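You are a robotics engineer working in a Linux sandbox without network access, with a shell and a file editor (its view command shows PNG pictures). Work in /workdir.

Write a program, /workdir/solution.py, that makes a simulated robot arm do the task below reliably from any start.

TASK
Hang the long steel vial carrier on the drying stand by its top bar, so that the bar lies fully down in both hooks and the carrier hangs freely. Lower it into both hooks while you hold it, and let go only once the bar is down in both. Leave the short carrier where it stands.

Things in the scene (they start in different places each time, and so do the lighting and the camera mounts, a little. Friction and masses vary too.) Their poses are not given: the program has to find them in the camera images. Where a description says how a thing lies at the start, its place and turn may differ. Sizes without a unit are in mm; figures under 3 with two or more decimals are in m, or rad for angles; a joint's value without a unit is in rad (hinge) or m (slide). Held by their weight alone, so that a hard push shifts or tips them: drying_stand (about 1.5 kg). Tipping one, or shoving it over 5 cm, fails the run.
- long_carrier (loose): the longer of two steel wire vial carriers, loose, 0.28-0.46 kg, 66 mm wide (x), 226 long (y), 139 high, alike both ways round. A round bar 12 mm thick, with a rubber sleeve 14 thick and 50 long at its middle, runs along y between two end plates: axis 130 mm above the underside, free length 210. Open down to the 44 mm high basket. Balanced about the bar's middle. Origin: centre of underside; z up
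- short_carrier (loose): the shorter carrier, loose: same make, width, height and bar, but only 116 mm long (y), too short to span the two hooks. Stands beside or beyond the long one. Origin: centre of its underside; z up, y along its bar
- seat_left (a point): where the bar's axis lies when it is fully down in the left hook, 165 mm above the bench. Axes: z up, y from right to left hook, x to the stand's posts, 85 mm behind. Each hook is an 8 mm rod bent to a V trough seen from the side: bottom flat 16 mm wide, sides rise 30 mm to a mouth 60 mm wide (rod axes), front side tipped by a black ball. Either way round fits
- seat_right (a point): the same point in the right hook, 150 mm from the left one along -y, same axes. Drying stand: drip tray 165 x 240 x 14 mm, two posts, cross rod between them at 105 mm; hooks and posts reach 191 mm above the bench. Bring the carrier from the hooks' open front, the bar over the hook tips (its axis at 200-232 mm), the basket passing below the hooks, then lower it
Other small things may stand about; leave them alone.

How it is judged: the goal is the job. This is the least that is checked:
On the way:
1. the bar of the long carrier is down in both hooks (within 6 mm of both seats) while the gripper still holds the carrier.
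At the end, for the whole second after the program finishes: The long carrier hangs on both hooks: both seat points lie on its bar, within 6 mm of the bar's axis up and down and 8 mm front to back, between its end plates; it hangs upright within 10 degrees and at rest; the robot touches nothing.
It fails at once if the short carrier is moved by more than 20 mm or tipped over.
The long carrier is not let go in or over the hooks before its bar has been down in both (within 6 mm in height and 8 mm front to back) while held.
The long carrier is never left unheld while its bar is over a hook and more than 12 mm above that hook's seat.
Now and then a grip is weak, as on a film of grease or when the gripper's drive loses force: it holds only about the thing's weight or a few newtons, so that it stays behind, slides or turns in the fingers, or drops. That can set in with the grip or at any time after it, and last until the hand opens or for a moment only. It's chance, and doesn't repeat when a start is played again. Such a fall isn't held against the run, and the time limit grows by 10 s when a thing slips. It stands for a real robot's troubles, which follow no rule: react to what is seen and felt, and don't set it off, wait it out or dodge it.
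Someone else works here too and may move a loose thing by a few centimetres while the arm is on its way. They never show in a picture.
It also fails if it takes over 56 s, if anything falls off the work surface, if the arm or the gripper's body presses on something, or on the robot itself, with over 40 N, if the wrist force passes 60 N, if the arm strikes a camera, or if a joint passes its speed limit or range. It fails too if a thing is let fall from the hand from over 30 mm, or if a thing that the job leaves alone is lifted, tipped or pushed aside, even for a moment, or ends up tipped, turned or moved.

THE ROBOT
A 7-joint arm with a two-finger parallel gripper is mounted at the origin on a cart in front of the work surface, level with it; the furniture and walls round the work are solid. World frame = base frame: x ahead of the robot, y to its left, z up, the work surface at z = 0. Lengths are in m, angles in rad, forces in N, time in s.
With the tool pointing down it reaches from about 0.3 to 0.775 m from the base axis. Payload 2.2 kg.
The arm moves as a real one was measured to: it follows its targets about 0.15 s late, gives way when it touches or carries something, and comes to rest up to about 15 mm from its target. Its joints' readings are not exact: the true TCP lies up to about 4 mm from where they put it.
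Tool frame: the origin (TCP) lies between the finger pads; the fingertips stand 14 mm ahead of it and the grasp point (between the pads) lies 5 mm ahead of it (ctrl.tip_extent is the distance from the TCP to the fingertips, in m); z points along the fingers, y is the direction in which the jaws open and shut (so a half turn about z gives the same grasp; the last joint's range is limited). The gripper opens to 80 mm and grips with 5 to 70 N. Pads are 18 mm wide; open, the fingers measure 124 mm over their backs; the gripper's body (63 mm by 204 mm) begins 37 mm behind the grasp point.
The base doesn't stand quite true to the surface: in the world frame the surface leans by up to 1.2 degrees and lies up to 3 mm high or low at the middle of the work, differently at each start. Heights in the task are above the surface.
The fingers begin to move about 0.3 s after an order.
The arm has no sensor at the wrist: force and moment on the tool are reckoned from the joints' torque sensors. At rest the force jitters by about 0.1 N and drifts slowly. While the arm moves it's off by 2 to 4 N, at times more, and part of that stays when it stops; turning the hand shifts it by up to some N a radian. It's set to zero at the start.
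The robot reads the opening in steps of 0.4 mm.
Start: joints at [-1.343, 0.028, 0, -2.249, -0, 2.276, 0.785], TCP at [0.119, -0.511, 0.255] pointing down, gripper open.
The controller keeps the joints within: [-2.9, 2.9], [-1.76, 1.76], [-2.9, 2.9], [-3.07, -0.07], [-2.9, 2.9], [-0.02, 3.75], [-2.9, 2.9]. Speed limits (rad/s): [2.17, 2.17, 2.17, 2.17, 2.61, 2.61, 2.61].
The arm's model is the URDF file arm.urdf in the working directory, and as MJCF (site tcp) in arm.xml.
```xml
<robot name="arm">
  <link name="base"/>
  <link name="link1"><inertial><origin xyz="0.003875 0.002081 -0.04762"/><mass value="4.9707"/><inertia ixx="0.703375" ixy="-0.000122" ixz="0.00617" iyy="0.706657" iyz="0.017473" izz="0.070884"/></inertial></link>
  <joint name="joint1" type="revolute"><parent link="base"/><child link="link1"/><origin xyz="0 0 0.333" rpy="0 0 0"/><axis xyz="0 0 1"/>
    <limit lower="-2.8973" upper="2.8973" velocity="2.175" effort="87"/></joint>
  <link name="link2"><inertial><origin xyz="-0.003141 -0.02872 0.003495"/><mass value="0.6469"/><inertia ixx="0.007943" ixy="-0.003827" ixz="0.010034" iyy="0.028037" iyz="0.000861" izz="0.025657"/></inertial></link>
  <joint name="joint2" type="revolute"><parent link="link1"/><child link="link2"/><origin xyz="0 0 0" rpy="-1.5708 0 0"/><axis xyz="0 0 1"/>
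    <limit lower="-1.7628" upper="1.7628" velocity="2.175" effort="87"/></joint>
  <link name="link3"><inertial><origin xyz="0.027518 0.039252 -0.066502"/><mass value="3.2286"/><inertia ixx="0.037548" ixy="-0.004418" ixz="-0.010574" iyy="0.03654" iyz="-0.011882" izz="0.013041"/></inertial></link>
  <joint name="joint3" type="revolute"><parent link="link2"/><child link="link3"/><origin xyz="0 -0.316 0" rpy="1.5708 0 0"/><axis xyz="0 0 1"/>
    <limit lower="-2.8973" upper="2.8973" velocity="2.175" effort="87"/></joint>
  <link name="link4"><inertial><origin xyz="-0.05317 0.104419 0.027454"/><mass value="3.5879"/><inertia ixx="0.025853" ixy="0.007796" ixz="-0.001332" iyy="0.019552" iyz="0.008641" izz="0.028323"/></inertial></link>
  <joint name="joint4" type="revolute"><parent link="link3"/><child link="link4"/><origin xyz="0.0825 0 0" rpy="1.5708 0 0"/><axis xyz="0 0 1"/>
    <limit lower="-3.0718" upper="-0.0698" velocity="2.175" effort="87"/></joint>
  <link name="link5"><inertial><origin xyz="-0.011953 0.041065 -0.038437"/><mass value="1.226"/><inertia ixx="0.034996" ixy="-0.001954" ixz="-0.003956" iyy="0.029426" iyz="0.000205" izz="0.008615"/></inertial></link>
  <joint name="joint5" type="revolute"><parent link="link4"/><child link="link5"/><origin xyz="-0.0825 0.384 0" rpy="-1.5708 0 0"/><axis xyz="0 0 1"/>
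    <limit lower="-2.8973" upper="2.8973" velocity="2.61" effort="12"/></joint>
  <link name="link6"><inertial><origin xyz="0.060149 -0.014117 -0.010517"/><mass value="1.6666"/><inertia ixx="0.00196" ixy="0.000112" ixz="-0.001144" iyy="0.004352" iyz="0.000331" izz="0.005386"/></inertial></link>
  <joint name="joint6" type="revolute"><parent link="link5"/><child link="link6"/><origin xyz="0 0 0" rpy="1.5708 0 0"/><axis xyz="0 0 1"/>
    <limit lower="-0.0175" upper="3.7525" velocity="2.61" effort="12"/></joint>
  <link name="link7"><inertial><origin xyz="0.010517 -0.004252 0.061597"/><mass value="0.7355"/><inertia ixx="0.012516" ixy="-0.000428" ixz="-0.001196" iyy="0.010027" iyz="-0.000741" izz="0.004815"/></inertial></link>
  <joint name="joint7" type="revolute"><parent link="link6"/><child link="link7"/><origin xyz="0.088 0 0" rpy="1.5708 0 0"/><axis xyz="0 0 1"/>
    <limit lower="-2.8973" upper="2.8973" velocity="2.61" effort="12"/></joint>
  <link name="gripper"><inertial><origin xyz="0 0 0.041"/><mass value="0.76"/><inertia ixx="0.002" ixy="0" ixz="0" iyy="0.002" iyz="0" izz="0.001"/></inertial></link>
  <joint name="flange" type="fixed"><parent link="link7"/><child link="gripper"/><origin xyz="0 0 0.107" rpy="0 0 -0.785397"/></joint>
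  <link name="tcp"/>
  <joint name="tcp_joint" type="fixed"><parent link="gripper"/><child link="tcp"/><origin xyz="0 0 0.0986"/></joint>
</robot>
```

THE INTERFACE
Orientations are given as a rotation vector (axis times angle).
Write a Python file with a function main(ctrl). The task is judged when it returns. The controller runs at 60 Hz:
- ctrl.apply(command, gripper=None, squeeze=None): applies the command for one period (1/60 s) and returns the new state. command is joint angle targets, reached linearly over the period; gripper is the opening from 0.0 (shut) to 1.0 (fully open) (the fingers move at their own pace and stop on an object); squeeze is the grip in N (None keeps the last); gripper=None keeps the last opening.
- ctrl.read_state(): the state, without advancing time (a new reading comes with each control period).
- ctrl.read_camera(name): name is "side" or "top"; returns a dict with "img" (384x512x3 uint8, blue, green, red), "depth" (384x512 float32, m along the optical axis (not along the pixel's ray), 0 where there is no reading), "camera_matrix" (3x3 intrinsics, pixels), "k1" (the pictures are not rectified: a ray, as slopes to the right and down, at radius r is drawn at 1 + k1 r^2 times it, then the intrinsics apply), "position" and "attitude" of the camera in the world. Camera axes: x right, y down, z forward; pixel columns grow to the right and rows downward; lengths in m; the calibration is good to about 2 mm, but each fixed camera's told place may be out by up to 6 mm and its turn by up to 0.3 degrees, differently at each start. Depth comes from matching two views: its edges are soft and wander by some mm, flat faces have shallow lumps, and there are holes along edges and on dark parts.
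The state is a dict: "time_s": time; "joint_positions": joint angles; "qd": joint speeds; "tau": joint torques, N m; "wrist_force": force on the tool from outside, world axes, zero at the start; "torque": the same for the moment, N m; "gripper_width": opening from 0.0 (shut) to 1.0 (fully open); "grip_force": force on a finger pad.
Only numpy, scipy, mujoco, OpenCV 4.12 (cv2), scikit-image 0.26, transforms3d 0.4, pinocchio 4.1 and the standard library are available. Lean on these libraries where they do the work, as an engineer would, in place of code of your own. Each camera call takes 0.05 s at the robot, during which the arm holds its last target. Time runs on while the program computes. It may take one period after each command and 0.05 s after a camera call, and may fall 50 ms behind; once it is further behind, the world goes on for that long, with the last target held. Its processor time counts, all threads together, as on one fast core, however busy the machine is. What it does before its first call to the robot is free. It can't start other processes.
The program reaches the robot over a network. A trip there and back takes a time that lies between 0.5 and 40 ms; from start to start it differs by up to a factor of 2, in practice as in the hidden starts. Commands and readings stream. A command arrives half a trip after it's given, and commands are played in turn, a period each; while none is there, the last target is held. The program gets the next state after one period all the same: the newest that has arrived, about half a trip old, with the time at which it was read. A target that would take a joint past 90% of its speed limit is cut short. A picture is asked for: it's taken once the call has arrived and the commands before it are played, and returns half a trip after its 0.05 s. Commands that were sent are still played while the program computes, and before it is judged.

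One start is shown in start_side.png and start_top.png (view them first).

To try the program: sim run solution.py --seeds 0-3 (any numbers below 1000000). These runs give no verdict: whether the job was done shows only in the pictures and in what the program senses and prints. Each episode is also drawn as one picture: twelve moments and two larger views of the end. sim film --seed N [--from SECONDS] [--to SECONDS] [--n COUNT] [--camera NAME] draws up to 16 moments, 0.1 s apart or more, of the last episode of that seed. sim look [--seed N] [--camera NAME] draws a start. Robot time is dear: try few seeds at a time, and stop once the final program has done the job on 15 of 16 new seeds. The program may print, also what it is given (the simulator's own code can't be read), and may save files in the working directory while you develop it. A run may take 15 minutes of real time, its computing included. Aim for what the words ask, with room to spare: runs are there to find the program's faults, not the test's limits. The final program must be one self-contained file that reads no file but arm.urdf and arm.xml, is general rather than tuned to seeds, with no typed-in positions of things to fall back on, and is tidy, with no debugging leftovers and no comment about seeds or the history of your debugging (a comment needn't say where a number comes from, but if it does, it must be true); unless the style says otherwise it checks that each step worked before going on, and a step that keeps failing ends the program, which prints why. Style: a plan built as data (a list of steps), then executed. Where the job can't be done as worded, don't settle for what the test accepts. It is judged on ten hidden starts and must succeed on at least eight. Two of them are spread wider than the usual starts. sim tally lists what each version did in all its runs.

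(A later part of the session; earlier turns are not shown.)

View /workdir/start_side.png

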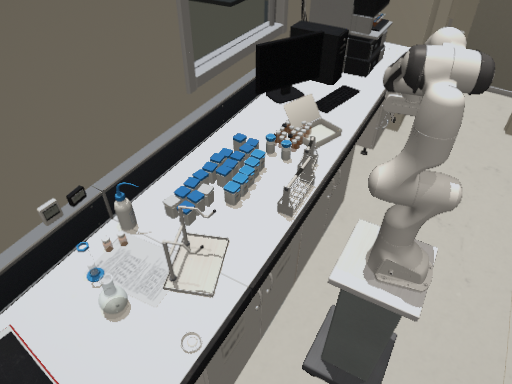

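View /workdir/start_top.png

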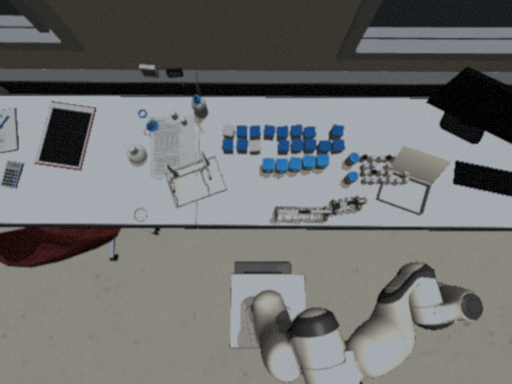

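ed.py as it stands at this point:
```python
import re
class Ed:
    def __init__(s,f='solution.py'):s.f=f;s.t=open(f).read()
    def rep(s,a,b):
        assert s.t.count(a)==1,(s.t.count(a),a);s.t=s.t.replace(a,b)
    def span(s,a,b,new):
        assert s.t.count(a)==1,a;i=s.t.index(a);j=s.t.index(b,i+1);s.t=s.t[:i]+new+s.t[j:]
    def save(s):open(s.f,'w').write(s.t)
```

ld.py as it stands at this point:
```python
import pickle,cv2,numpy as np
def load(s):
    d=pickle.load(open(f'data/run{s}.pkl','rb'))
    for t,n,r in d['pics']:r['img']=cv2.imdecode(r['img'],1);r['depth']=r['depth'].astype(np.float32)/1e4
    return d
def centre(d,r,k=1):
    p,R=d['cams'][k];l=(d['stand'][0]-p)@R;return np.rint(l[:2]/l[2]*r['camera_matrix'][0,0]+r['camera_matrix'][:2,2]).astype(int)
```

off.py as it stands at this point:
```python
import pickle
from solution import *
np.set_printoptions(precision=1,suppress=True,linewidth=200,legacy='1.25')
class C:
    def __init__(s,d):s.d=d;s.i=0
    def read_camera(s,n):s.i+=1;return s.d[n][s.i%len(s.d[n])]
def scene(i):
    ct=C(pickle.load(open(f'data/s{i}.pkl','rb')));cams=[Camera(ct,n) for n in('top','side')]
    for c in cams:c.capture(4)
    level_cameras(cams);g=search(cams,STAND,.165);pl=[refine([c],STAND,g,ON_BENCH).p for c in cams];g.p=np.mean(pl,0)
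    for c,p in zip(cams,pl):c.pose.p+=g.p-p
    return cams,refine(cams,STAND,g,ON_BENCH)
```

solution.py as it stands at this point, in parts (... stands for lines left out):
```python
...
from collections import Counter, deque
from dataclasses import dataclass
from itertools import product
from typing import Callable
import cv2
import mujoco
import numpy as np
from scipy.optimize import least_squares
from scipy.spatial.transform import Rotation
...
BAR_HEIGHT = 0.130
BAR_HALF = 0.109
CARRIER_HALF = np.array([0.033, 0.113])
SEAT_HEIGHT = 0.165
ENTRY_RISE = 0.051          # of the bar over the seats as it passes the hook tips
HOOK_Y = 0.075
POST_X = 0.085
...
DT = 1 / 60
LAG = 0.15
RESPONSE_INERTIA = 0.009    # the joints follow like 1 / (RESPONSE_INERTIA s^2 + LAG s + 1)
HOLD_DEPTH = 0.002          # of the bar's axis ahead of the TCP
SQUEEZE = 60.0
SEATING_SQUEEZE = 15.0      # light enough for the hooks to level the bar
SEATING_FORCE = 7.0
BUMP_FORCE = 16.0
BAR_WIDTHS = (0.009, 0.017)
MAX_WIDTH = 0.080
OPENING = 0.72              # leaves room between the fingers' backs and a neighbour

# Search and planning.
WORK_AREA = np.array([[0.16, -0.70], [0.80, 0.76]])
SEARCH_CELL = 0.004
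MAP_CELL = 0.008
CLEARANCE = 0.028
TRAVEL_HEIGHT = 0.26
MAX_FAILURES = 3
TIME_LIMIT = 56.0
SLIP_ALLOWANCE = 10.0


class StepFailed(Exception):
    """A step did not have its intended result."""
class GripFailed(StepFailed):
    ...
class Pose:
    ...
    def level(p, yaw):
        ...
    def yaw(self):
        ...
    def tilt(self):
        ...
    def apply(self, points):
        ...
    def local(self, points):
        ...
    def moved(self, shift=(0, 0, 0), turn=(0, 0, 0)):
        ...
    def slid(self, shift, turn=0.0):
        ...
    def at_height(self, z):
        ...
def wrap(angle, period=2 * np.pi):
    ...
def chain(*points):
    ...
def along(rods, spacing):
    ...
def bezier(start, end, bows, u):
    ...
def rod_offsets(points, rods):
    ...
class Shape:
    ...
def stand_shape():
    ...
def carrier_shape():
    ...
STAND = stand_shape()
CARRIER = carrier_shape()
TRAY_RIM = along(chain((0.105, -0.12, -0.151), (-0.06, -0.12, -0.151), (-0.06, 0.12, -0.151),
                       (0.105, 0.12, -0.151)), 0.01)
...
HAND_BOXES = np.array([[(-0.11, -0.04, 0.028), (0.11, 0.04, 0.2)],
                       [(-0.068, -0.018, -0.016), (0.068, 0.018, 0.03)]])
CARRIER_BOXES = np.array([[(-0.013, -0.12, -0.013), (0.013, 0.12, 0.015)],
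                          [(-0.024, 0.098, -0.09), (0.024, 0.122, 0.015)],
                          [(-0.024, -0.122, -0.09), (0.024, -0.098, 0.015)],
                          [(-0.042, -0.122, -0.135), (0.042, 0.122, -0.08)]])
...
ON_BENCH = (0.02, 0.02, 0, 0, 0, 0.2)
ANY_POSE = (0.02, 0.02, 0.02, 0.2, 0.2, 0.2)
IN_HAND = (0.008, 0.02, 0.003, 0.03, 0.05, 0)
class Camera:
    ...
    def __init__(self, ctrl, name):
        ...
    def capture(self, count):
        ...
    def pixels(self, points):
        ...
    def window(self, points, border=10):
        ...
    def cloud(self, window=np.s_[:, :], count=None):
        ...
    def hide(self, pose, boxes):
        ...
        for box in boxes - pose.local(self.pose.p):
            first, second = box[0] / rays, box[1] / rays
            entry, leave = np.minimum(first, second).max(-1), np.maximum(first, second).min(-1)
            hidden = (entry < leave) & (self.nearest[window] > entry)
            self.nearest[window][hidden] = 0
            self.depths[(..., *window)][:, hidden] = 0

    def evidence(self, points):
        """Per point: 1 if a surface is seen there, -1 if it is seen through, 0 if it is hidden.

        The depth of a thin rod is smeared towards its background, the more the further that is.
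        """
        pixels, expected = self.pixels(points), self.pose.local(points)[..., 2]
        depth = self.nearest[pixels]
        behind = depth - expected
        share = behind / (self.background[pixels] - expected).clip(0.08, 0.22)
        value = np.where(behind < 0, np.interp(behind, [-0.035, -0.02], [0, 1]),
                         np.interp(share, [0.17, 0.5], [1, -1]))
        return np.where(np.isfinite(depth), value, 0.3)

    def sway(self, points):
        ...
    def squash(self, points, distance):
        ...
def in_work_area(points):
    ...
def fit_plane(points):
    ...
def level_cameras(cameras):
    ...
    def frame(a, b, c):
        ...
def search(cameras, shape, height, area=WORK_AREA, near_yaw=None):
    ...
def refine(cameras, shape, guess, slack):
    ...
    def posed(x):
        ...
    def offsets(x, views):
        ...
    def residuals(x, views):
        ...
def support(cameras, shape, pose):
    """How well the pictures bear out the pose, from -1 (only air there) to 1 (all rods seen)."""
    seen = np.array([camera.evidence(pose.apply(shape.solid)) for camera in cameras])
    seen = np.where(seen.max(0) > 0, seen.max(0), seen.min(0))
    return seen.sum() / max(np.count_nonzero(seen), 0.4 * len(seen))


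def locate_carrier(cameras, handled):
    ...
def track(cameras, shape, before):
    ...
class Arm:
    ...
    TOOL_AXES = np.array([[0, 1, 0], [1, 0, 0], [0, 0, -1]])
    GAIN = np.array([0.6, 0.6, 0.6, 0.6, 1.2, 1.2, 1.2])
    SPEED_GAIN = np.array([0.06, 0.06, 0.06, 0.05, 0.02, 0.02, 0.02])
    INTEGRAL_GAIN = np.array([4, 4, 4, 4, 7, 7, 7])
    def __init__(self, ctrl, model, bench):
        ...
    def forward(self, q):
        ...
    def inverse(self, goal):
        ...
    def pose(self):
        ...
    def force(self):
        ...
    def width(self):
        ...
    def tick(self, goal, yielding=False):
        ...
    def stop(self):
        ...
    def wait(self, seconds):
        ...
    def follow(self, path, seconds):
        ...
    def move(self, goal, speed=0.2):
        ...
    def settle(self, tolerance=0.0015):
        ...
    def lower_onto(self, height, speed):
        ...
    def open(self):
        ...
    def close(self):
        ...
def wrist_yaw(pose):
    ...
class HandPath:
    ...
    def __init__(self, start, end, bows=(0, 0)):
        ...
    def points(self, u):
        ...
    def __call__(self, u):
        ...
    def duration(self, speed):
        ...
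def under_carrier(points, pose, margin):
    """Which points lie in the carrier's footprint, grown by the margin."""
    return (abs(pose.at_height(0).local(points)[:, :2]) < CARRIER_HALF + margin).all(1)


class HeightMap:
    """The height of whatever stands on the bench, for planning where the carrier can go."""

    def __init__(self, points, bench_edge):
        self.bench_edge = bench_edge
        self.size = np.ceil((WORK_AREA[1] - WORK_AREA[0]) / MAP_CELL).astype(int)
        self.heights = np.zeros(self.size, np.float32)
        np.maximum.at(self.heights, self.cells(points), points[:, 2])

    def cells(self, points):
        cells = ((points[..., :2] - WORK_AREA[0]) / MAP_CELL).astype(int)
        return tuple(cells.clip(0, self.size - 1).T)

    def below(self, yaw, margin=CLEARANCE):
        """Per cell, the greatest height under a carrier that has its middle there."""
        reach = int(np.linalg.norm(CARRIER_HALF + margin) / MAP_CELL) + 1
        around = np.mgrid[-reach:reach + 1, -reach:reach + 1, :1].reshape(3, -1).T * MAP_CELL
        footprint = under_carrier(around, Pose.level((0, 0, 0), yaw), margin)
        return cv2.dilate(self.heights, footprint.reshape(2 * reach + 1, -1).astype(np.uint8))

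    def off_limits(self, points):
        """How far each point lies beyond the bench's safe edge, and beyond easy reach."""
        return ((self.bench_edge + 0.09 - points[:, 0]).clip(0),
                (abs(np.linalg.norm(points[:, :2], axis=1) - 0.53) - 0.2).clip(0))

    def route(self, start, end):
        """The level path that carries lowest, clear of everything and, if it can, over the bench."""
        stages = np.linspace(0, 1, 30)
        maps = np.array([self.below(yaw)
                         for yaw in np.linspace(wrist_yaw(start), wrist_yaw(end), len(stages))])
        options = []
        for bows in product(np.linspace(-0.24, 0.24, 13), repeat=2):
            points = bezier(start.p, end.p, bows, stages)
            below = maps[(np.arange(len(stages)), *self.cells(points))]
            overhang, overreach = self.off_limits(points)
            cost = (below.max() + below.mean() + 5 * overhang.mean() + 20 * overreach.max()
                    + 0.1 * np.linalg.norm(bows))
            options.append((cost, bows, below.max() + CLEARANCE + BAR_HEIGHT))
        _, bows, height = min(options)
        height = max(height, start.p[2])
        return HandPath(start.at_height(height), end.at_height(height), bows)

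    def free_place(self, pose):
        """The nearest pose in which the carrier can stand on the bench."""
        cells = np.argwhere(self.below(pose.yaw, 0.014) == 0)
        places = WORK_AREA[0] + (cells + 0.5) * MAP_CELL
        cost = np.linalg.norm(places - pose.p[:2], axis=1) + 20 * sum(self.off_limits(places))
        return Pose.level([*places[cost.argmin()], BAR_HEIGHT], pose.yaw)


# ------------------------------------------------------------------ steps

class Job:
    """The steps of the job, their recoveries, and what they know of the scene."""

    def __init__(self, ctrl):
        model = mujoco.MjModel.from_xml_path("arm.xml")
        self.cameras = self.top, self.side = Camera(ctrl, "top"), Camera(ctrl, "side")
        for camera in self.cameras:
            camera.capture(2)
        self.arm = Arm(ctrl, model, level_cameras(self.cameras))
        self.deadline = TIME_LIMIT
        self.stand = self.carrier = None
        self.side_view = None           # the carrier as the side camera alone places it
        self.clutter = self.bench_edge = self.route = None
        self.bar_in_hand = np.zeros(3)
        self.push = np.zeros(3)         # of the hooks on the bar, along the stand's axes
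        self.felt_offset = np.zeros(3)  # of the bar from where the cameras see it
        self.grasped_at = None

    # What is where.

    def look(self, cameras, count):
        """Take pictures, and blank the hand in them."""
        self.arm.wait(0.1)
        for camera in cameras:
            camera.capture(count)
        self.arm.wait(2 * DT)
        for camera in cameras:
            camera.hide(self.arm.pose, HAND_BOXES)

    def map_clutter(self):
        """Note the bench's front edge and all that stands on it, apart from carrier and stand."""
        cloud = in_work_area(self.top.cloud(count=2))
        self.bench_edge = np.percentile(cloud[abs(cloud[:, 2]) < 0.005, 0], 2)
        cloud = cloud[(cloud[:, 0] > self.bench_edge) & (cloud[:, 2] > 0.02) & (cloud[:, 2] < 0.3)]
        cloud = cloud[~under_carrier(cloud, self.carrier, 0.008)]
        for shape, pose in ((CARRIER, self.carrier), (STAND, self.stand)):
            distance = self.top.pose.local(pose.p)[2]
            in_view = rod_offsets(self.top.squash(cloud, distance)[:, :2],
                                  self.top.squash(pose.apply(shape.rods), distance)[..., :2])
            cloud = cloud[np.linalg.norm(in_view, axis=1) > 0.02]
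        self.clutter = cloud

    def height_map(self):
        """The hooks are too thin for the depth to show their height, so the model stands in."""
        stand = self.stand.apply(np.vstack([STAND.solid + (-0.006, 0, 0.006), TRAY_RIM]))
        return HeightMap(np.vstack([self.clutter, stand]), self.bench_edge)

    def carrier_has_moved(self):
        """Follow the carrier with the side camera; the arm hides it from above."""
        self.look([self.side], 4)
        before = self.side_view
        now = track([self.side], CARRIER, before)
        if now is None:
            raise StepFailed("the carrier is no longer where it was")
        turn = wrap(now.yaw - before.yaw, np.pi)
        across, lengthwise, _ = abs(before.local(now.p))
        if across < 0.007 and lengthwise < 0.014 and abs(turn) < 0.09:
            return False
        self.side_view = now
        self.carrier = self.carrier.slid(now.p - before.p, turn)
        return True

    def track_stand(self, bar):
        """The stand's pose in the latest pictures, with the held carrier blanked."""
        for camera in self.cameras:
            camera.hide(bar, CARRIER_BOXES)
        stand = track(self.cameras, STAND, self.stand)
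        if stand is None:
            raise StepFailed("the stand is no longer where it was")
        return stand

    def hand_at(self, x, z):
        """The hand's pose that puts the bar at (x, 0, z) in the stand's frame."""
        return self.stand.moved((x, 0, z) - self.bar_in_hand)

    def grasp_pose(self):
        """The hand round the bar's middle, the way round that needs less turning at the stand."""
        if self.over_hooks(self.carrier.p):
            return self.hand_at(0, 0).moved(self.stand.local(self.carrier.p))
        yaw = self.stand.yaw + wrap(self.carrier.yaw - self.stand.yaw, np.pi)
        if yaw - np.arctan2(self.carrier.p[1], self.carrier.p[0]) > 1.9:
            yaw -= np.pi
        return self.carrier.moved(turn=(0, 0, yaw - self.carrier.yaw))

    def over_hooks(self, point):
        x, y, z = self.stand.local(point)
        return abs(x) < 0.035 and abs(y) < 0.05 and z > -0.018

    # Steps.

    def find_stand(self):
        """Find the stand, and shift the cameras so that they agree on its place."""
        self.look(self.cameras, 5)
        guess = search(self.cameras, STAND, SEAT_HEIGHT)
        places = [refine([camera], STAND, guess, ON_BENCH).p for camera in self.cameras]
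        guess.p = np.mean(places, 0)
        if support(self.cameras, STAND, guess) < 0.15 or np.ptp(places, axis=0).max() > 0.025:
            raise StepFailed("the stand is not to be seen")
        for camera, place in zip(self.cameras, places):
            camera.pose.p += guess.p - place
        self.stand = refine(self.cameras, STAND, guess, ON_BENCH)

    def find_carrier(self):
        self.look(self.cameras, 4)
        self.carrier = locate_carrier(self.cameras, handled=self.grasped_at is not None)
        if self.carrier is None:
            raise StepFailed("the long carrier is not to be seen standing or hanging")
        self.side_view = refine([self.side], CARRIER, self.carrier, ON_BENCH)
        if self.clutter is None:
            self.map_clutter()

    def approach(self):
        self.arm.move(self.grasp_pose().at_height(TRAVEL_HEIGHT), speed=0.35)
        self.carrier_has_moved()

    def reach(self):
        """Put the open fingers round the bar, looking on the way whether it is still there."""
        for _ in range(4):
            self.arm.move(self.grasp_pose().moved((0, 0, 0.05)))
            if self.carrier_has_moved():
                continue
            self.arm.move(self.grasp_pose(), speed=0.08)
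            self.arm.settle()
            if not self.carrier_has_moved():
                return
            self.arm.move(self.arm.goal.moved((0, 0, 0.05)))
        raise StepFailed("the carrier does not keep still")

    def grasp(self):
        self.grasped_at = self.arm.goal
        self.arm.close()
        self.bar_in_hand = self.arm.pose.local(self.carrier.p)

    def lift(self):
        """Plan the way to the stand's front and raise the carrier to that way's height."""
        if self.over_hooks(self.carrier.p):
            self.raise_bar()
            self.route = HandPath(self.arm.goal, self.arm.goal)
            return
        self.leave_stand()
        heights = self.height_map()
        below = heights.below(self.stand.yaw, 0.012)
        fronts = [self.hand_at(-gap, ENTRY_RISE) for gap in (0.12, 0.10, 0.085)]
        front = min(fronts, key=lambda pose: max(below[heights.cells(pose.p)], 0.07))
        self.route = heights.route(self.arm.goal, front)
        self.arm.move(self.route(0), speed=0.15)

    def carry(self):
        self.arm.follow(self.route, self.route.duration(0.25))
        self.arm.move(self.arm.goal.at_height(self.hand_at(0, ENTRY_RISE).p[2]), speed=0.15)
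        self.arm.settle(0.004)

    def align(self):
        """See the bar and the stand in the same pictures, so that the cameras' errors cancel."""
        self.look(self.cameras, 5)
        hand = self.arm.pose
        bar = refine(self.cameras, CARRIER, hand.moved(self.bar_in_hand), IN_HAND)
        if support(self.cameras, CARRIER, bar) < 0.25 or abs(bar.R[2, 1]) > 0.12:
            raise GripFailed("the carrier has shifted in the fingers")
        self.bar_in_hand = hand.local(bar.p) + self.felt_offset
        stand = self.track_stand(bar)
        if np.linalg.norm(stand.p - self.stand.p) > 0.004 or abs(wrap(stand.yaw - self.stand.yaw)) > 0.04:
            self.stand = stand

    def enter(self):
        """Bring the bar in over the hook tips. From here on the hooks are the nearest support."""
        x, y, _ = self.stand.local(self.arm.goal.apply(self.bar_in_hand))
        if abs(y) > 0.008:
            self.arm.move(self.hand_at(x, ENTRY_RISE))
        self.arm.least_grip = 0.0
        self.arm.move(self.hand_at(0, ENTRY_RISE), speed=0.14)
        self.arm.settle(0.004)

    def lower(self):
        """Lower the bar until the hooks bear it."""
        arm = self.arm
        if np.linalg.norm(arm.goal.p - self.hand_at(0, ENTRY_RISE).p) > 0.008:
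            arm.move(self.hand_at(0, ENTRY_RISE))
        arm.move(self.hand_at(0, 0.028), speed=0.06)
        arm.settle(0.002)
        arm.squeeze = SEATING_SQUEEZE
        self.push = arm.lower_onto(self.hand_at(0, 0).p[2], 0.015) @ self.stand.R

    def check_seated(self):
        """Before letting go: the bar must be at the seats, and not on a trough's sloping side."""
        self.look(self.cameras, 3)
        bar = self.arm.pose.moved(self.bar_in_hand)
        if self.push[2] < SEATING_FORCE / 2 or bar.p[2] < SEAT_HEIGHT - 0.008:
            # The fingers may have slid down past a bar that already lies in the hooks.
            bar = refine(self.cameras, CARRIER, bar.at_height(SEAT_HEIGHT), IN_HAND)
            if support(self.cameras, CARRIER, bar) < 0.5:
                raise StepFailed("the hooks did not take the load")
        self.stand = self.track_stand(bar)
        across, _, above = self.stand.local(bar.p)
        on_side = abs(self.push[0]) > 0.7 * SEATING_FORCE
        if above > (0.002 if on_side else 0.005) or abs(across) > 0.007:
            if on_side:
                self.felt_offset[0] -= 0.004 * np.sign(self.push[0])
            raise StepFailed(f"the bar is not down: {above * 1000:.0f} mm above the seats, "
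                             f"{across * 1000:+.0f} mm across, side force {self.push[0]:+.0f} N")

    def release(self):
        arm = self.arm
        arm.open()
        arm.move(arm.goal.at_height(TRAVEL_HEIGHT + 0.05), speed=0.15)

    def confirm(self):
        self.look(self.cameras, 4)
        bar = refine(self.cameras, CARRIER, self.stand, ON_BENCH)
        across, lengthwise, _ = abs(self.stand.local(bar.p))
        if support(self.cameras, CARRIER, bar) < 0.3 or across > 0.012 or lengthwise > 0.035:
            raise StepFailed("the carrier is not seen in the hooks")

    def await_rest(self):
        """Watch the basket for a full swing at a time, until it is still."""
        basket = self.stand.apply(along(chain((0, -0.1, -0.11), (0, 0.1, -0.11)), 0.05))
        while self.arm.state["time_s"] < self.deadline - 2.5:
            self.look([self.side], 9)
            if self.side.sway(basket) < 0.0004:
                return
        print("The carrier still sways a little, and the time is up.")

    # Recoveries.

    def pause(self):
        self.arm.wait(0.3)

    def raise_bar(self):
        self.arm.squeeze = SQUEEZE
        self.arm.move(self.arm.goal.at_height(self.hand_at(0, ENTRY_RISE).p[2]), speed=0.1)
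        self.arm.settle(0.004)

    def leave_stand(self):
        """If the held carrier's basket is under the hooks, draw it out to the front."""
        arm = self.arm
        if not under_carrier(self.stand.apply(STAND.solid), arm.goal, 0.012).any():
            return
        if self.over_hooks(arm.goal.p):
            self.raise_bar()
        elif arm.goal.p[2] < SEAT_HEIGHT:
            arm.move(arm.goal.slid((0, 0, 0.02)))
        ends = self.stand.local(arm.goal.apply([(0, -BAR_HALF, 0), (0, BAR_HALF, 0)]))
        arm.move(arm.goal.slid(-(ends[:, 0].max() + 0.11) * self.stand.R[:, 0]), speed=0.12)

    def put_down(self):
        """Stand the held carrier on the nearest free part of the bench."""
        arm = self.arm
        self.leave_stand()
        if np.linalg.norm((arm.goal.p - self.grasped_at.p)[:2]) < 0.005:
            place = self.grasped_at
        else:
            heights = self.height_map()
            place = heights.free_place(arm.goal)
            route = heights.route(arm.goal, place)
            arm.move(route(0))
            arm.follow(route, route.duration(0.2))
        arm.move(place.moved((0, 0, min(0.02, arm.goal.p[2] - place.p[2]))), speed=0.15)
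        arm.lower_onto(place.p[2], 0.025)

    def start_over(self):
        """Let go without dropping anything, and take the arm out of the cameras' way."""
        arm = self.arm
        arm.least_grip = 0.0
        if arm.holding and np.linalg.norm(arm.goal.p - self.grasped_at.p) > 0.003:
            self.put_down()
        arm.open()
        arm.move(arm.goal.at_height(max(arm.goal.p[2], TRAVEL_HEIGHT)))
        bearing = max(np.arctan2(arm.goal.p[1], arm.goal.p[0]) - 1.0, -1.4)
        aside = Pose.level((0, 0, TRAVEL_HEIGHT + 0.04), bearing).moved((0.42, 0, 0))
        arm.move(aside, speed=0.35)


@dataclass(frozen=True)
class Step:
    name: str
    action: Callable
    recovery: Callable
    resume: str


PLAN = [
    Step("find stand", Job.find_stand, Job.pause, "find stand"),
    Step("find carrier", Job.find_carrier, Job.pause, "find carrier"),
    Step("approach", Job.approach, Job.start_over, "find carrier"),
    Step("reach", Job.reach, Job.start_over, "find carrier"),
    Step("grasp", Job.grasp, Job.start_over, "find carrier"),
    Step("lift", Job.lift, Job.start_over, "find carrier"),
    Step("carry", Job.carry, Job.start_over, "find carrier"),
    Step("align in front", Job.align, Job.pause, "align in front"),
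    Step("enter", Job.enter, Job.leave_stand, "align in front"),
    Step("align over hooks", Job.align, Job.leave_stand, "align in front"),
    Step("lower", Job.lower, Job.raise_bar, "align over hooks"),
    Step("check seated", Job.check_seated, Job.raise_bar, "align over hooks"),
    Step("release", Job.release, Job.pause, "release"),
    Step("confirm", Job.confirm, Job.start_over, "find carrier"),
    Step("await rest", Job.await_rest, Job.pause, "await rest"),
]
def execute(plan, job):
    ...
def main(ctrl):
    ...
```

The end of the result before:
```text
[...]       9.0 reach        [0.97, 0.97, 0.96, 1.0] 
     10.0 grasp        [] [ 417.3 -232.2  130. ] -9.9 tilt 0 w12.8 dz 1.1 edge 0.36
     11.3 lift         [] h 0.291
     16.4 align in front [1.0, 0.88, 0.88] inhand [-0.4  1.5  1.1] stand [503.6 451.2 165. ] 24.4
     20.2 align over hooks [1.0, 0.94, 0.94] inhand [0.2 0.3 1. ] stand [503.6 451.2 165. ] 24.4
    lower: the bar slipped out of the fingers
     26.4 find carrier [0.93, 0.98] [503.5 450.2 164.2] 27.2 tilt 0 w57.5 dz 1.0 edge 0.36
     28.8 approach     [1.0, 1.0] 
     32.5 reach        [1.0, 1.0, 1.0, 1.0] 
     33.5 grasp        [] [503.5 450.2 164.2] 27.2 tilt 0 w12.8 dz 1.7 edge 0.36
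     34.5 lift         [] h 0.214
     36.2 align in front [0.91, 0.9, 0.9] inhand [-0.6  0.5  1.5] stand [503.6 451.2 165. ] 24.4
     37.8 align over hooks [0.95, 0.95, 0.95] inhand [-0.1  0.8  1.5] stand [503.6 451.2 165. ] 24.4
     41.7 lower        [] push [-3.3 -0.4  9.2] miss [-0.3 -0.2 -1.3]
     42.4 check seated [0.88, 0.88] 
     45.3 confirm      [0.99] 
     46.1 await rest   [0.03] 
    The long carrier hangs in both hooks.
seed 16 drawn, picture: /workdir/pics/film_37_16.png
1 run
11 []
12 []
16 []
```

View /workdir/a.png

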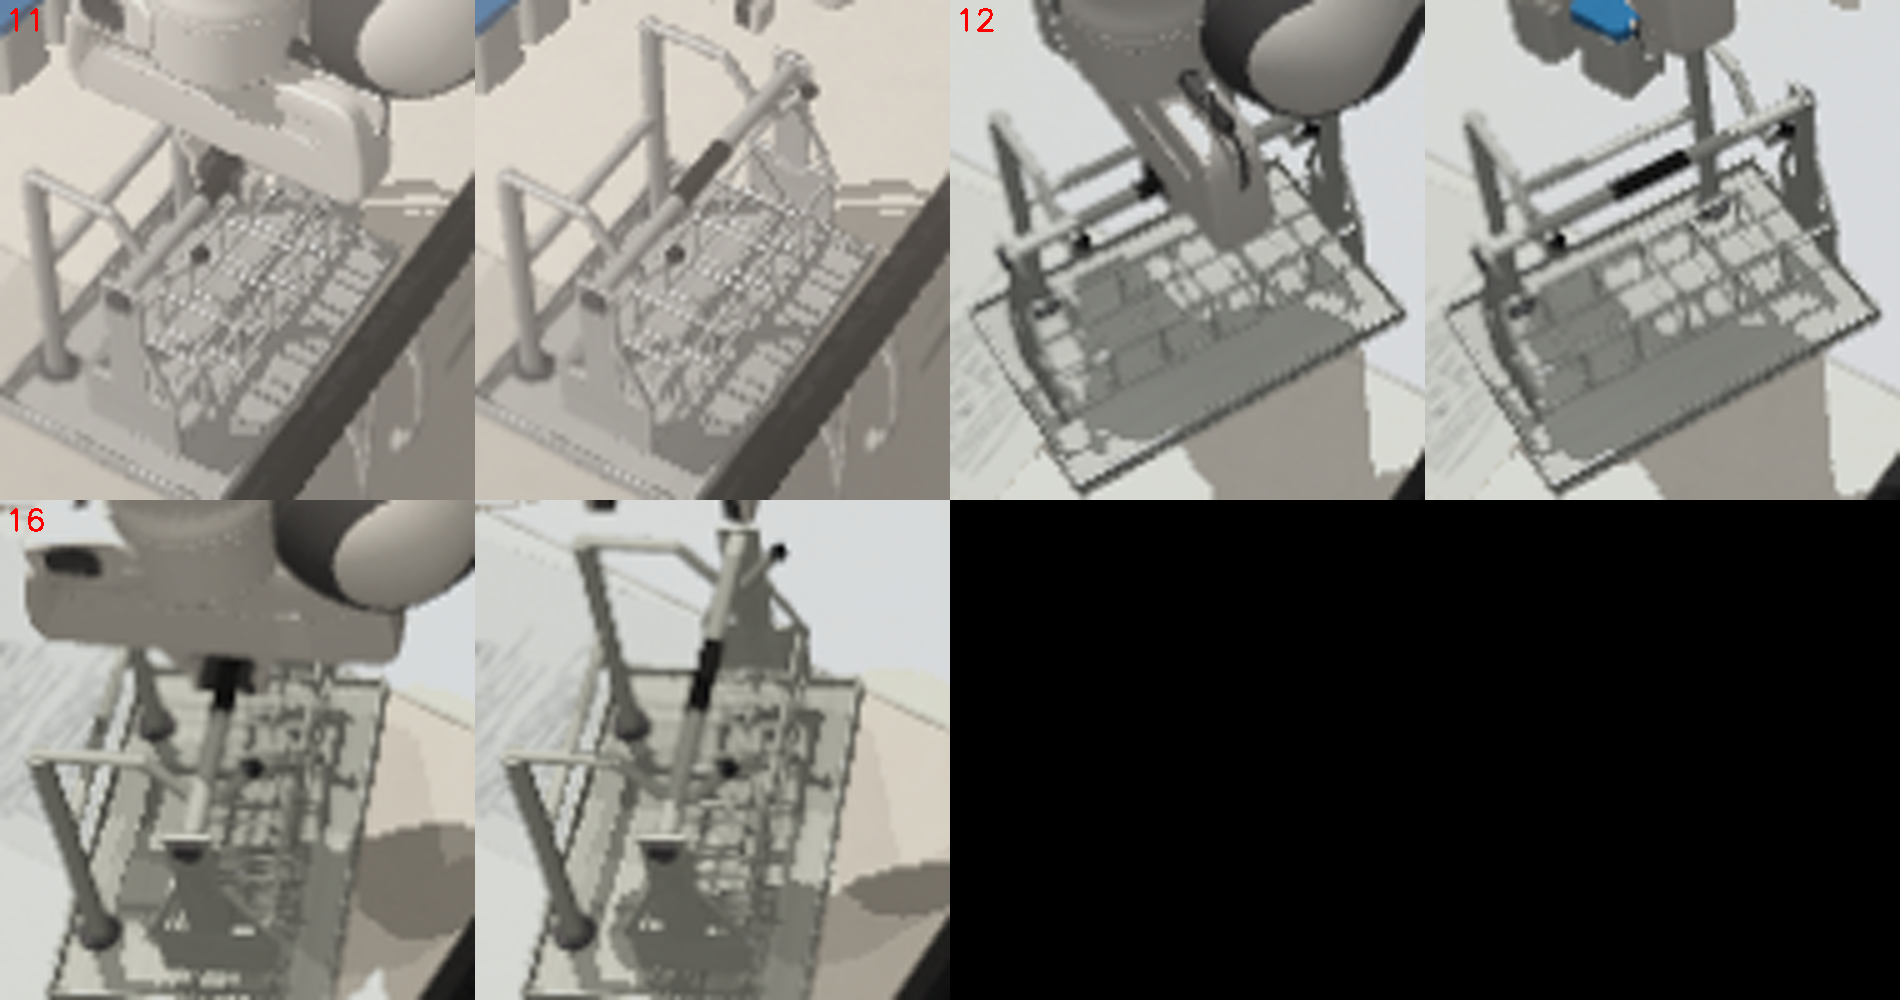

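```bash
cd /workdir; python3 - <<'E'
from ed import Ed
e=Ed()
e.span("        on_side = abs","            raise StepFailed(f\"the bar is not down",'''        side_force = abs(self.push[0]) / SEATING_FORCE
        if above > (0.002 if side_force > 0.7 else 0.005) or abs(across) > 0.007:
            if side_force > 0.45 and abs(across) < 0.010:
                self.felt_offset[0] -= np.sign(self.push[0]) * np.clip(above, 0.004, 0.007)
''')
e.rep("def evidence(self, points):","def evidence(self, points, lenient=False):")
e.rep("        depth = self.nearest[pixels]\n",'''        cross = cv2.getStructuringElement(cv2.MORPH_CROSS, (3, 3))
        depth = (cv2.erode(self.nearest, cross) if lenient else self.nearest)[pixels]
''')
e.rep("further that is.\n","further that is.\n        If lenient, a surface in a neighbouring pixel counts too.\n")
e.rep("camera.evidence(pose.apply(shape.solid)) for","camera.evidence(pose.apply(shape.solid), lenient=True) for")
e.rep("MAX_FAILURES = 3","MAX_FAILURES = 4")
e.save()
E
cat > t3.py <<'E'
from ld import *;from off import *
rng=np.random.default_rng(0);T=[]
def cams(d,tag,n):
    o=[]
    for k,nm in enumerate(('top','side')):
        F=[r for t,m,r in d['pics'] if m==nm and t==tag][-n:]
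        if F:c=Camera(C({nm:F}),nm);c.pose=Pose(*d['cams'][k]);c.capture(n);o.append(c)
    return o
m=mujoco.MjModel.from_xml_path('arm.xml');D=mujoco.MjData(m)
def hand(d,tag):
    l=[l for l in d['log'] if l['tag']==tag][-1];D.qpos[:]=l['joint_positions'];mujoco.mj_kinematics(m,D)
    return Pose(l['p'],D.site_xmat[0].reshape(3,3)@Arm.TOOL_AXES).at_height(l['p'][2])
for s in(10,11,12,13,14,15,16,5,6):
    d=load(s)
    for tag,sh in(('reach',CARRIER),('align in front',STAND),('align over hooks',STAND)):
        cs=cams(d,tag,4)
        if not cs:continue
        h=hand(d,tag)
        for c in cs:c.hide(h,HAND_BOXES)
        x=''
        if sh is STAND:
            b=refine(cs,CARRIER,h,IN_HAND);x='bar %.2f pitch %.1f'%(support(cs,CARRIER,b),np.degrees(b.R[2,1]))
            if s==10 and 'over' in tag:
                for c in cs:
                    r,k=c.pixels(b.p[None]);im=cv2.resize(c.images[0][r[0]-45:r[0]+45,k[0]-45:k[0]+45],None,fx=9,fy=9,interpolation=2)
                    P=b.apply(CARRIER.solid)
                    for i,j,v in zip(*c.pixels(P),c.evidence(P)):cv2.circle(im,(int(j-k[0]+45)*9+4,int(i-r[0]+45)*9+4),2,(0,255,0) if v>0 else (0,0,255) if v<0 else (255,0,0),-1)
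                    T.append(im)
            for c in cs:c.hide(b,CARRIER_BOXES)
        t=refine(cs,sh,h.at_height(.13) if sh is CARRIER else Pose(*d['stand']),ON_BENCH);E=[]
        for a in np.arange(8)*np.pi/4:
            r=rng.uniform(.012,.045);g=track(cs,sh,t.moved((r*np.cos(a),r*np.sin(a),0),(0,0,rng.uniform(-.1,.1))))
            E.append(-1 if g is None else round(np.linalg.norm(g.p-t.p)*1e3))
        print(s,tag,'%.2f'%support(cs,sh,t),E,x)
cv2.imwrite('a.png',np.hstack(T))
E
python3 t3.py
```

View /workdir/a.png

```text
10 reach 0.38 [0, 0, 0, 0, 0, 0, 0, 0] 
10 align in front 0.87 [0, 0, 0, 1, 0, 0, 0, 0] bar 0.95 pitch 0.1
10 align over hooks 0.89 [0, 1, 1, 0, 0, 0, 0, 0] bar 0.64 pitch 0.1
11 reach 0.61 [77, 90, 77, 77, 65, 69, 5, 69] 
11 align in front 0.87 [0, 0, 0, 0, 0, 0, 0, 2] bar 0.93 pitch 0.4
11 align over hooks 0.93 [0, 0, 0, 0, 0, 0, 0, 0] bar 1.00 pitch -1.1
12 reach 0.96 [2, 15, 3, 1, 5, 3, 3, 3] 
12 align in front 0.91 [0, 0, 0, 1, 0, 0, 0, 0] bar 0.97 pitch 0.4
12 align over hooks 0.76 [0, 0, 0, 0, 0, 0, 0, 0] bar 0.96 pitch -1.8
13 reach 1.00 [2, 1, 1, 0, 1, 3, 0, 0] 
13 align in front 0.93 [0, 1, 0, 0, 0, 0, 0, 1] bar 0.98 pitch 0.7
13 align over hooks 0.95 [0, 0, 1, 0, 0, 0, 1, 0] bar 0.98 pitch 0.7
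14 reach 0.66 [0, 0, 0, 0, 0, 1, 0, 0] 
14 align in front 0.83 [1, 0, 0, 0, 0, 0, 0, 0] bar 0.97 pitch 1.2
14 align over hooks 0.93 [0, 0, 0, 0, 4, 0, 0, 0] bar 0.89 pitch -1.1
15 reach 0.67 [1, 0, 0, 1, 1, 0, 1, 0] 
15 align in front 0.87 [0, 0, 0, 6, 0, 1, 0, 0] bar 0.99 pitch 0.4
15 align over hooks 0.84 [0, 0, 0, 0, 0, 0, 0, 0] bar 1.00 pitch 1.2
16 reach 0.64 [3, 4, 3, 5, 2, 3, 3, 4] 
16 align in front 0.87 [0, 4, 0, 0, 0, 0, 1, 0] bar 0.99 pitch -2.3
16 align over hooks 0.90 [0, 0, 1, 0, 0, 0, 0, 0] bar 1.00 pitch -2.3
5 reach 1.00 [2, 1, 1, 0, 2, 1, 3, 1] 
5 align in front 0.91 [0, 0, 0, 0, 0, 0, 0, 0] bar 1.00 pitch -1.3
5 align over hooks 0.91 [0, 0, 0, 1, 0, 0, 0, 0] bar 0.97 pitch 1.1
6 reach 0.96 [13, 1, 2, 2, 1, 1, 4, 1] 
6 align in front 0.88 [0, 0, 0, 0, 0, 0, 0, 2] bar 0.98 pitch -0.7
6 align over hooks 0.93 [0, 0, 0, 8, 0, 0, 0, 0] bar 1.00 pitch -0.7
```

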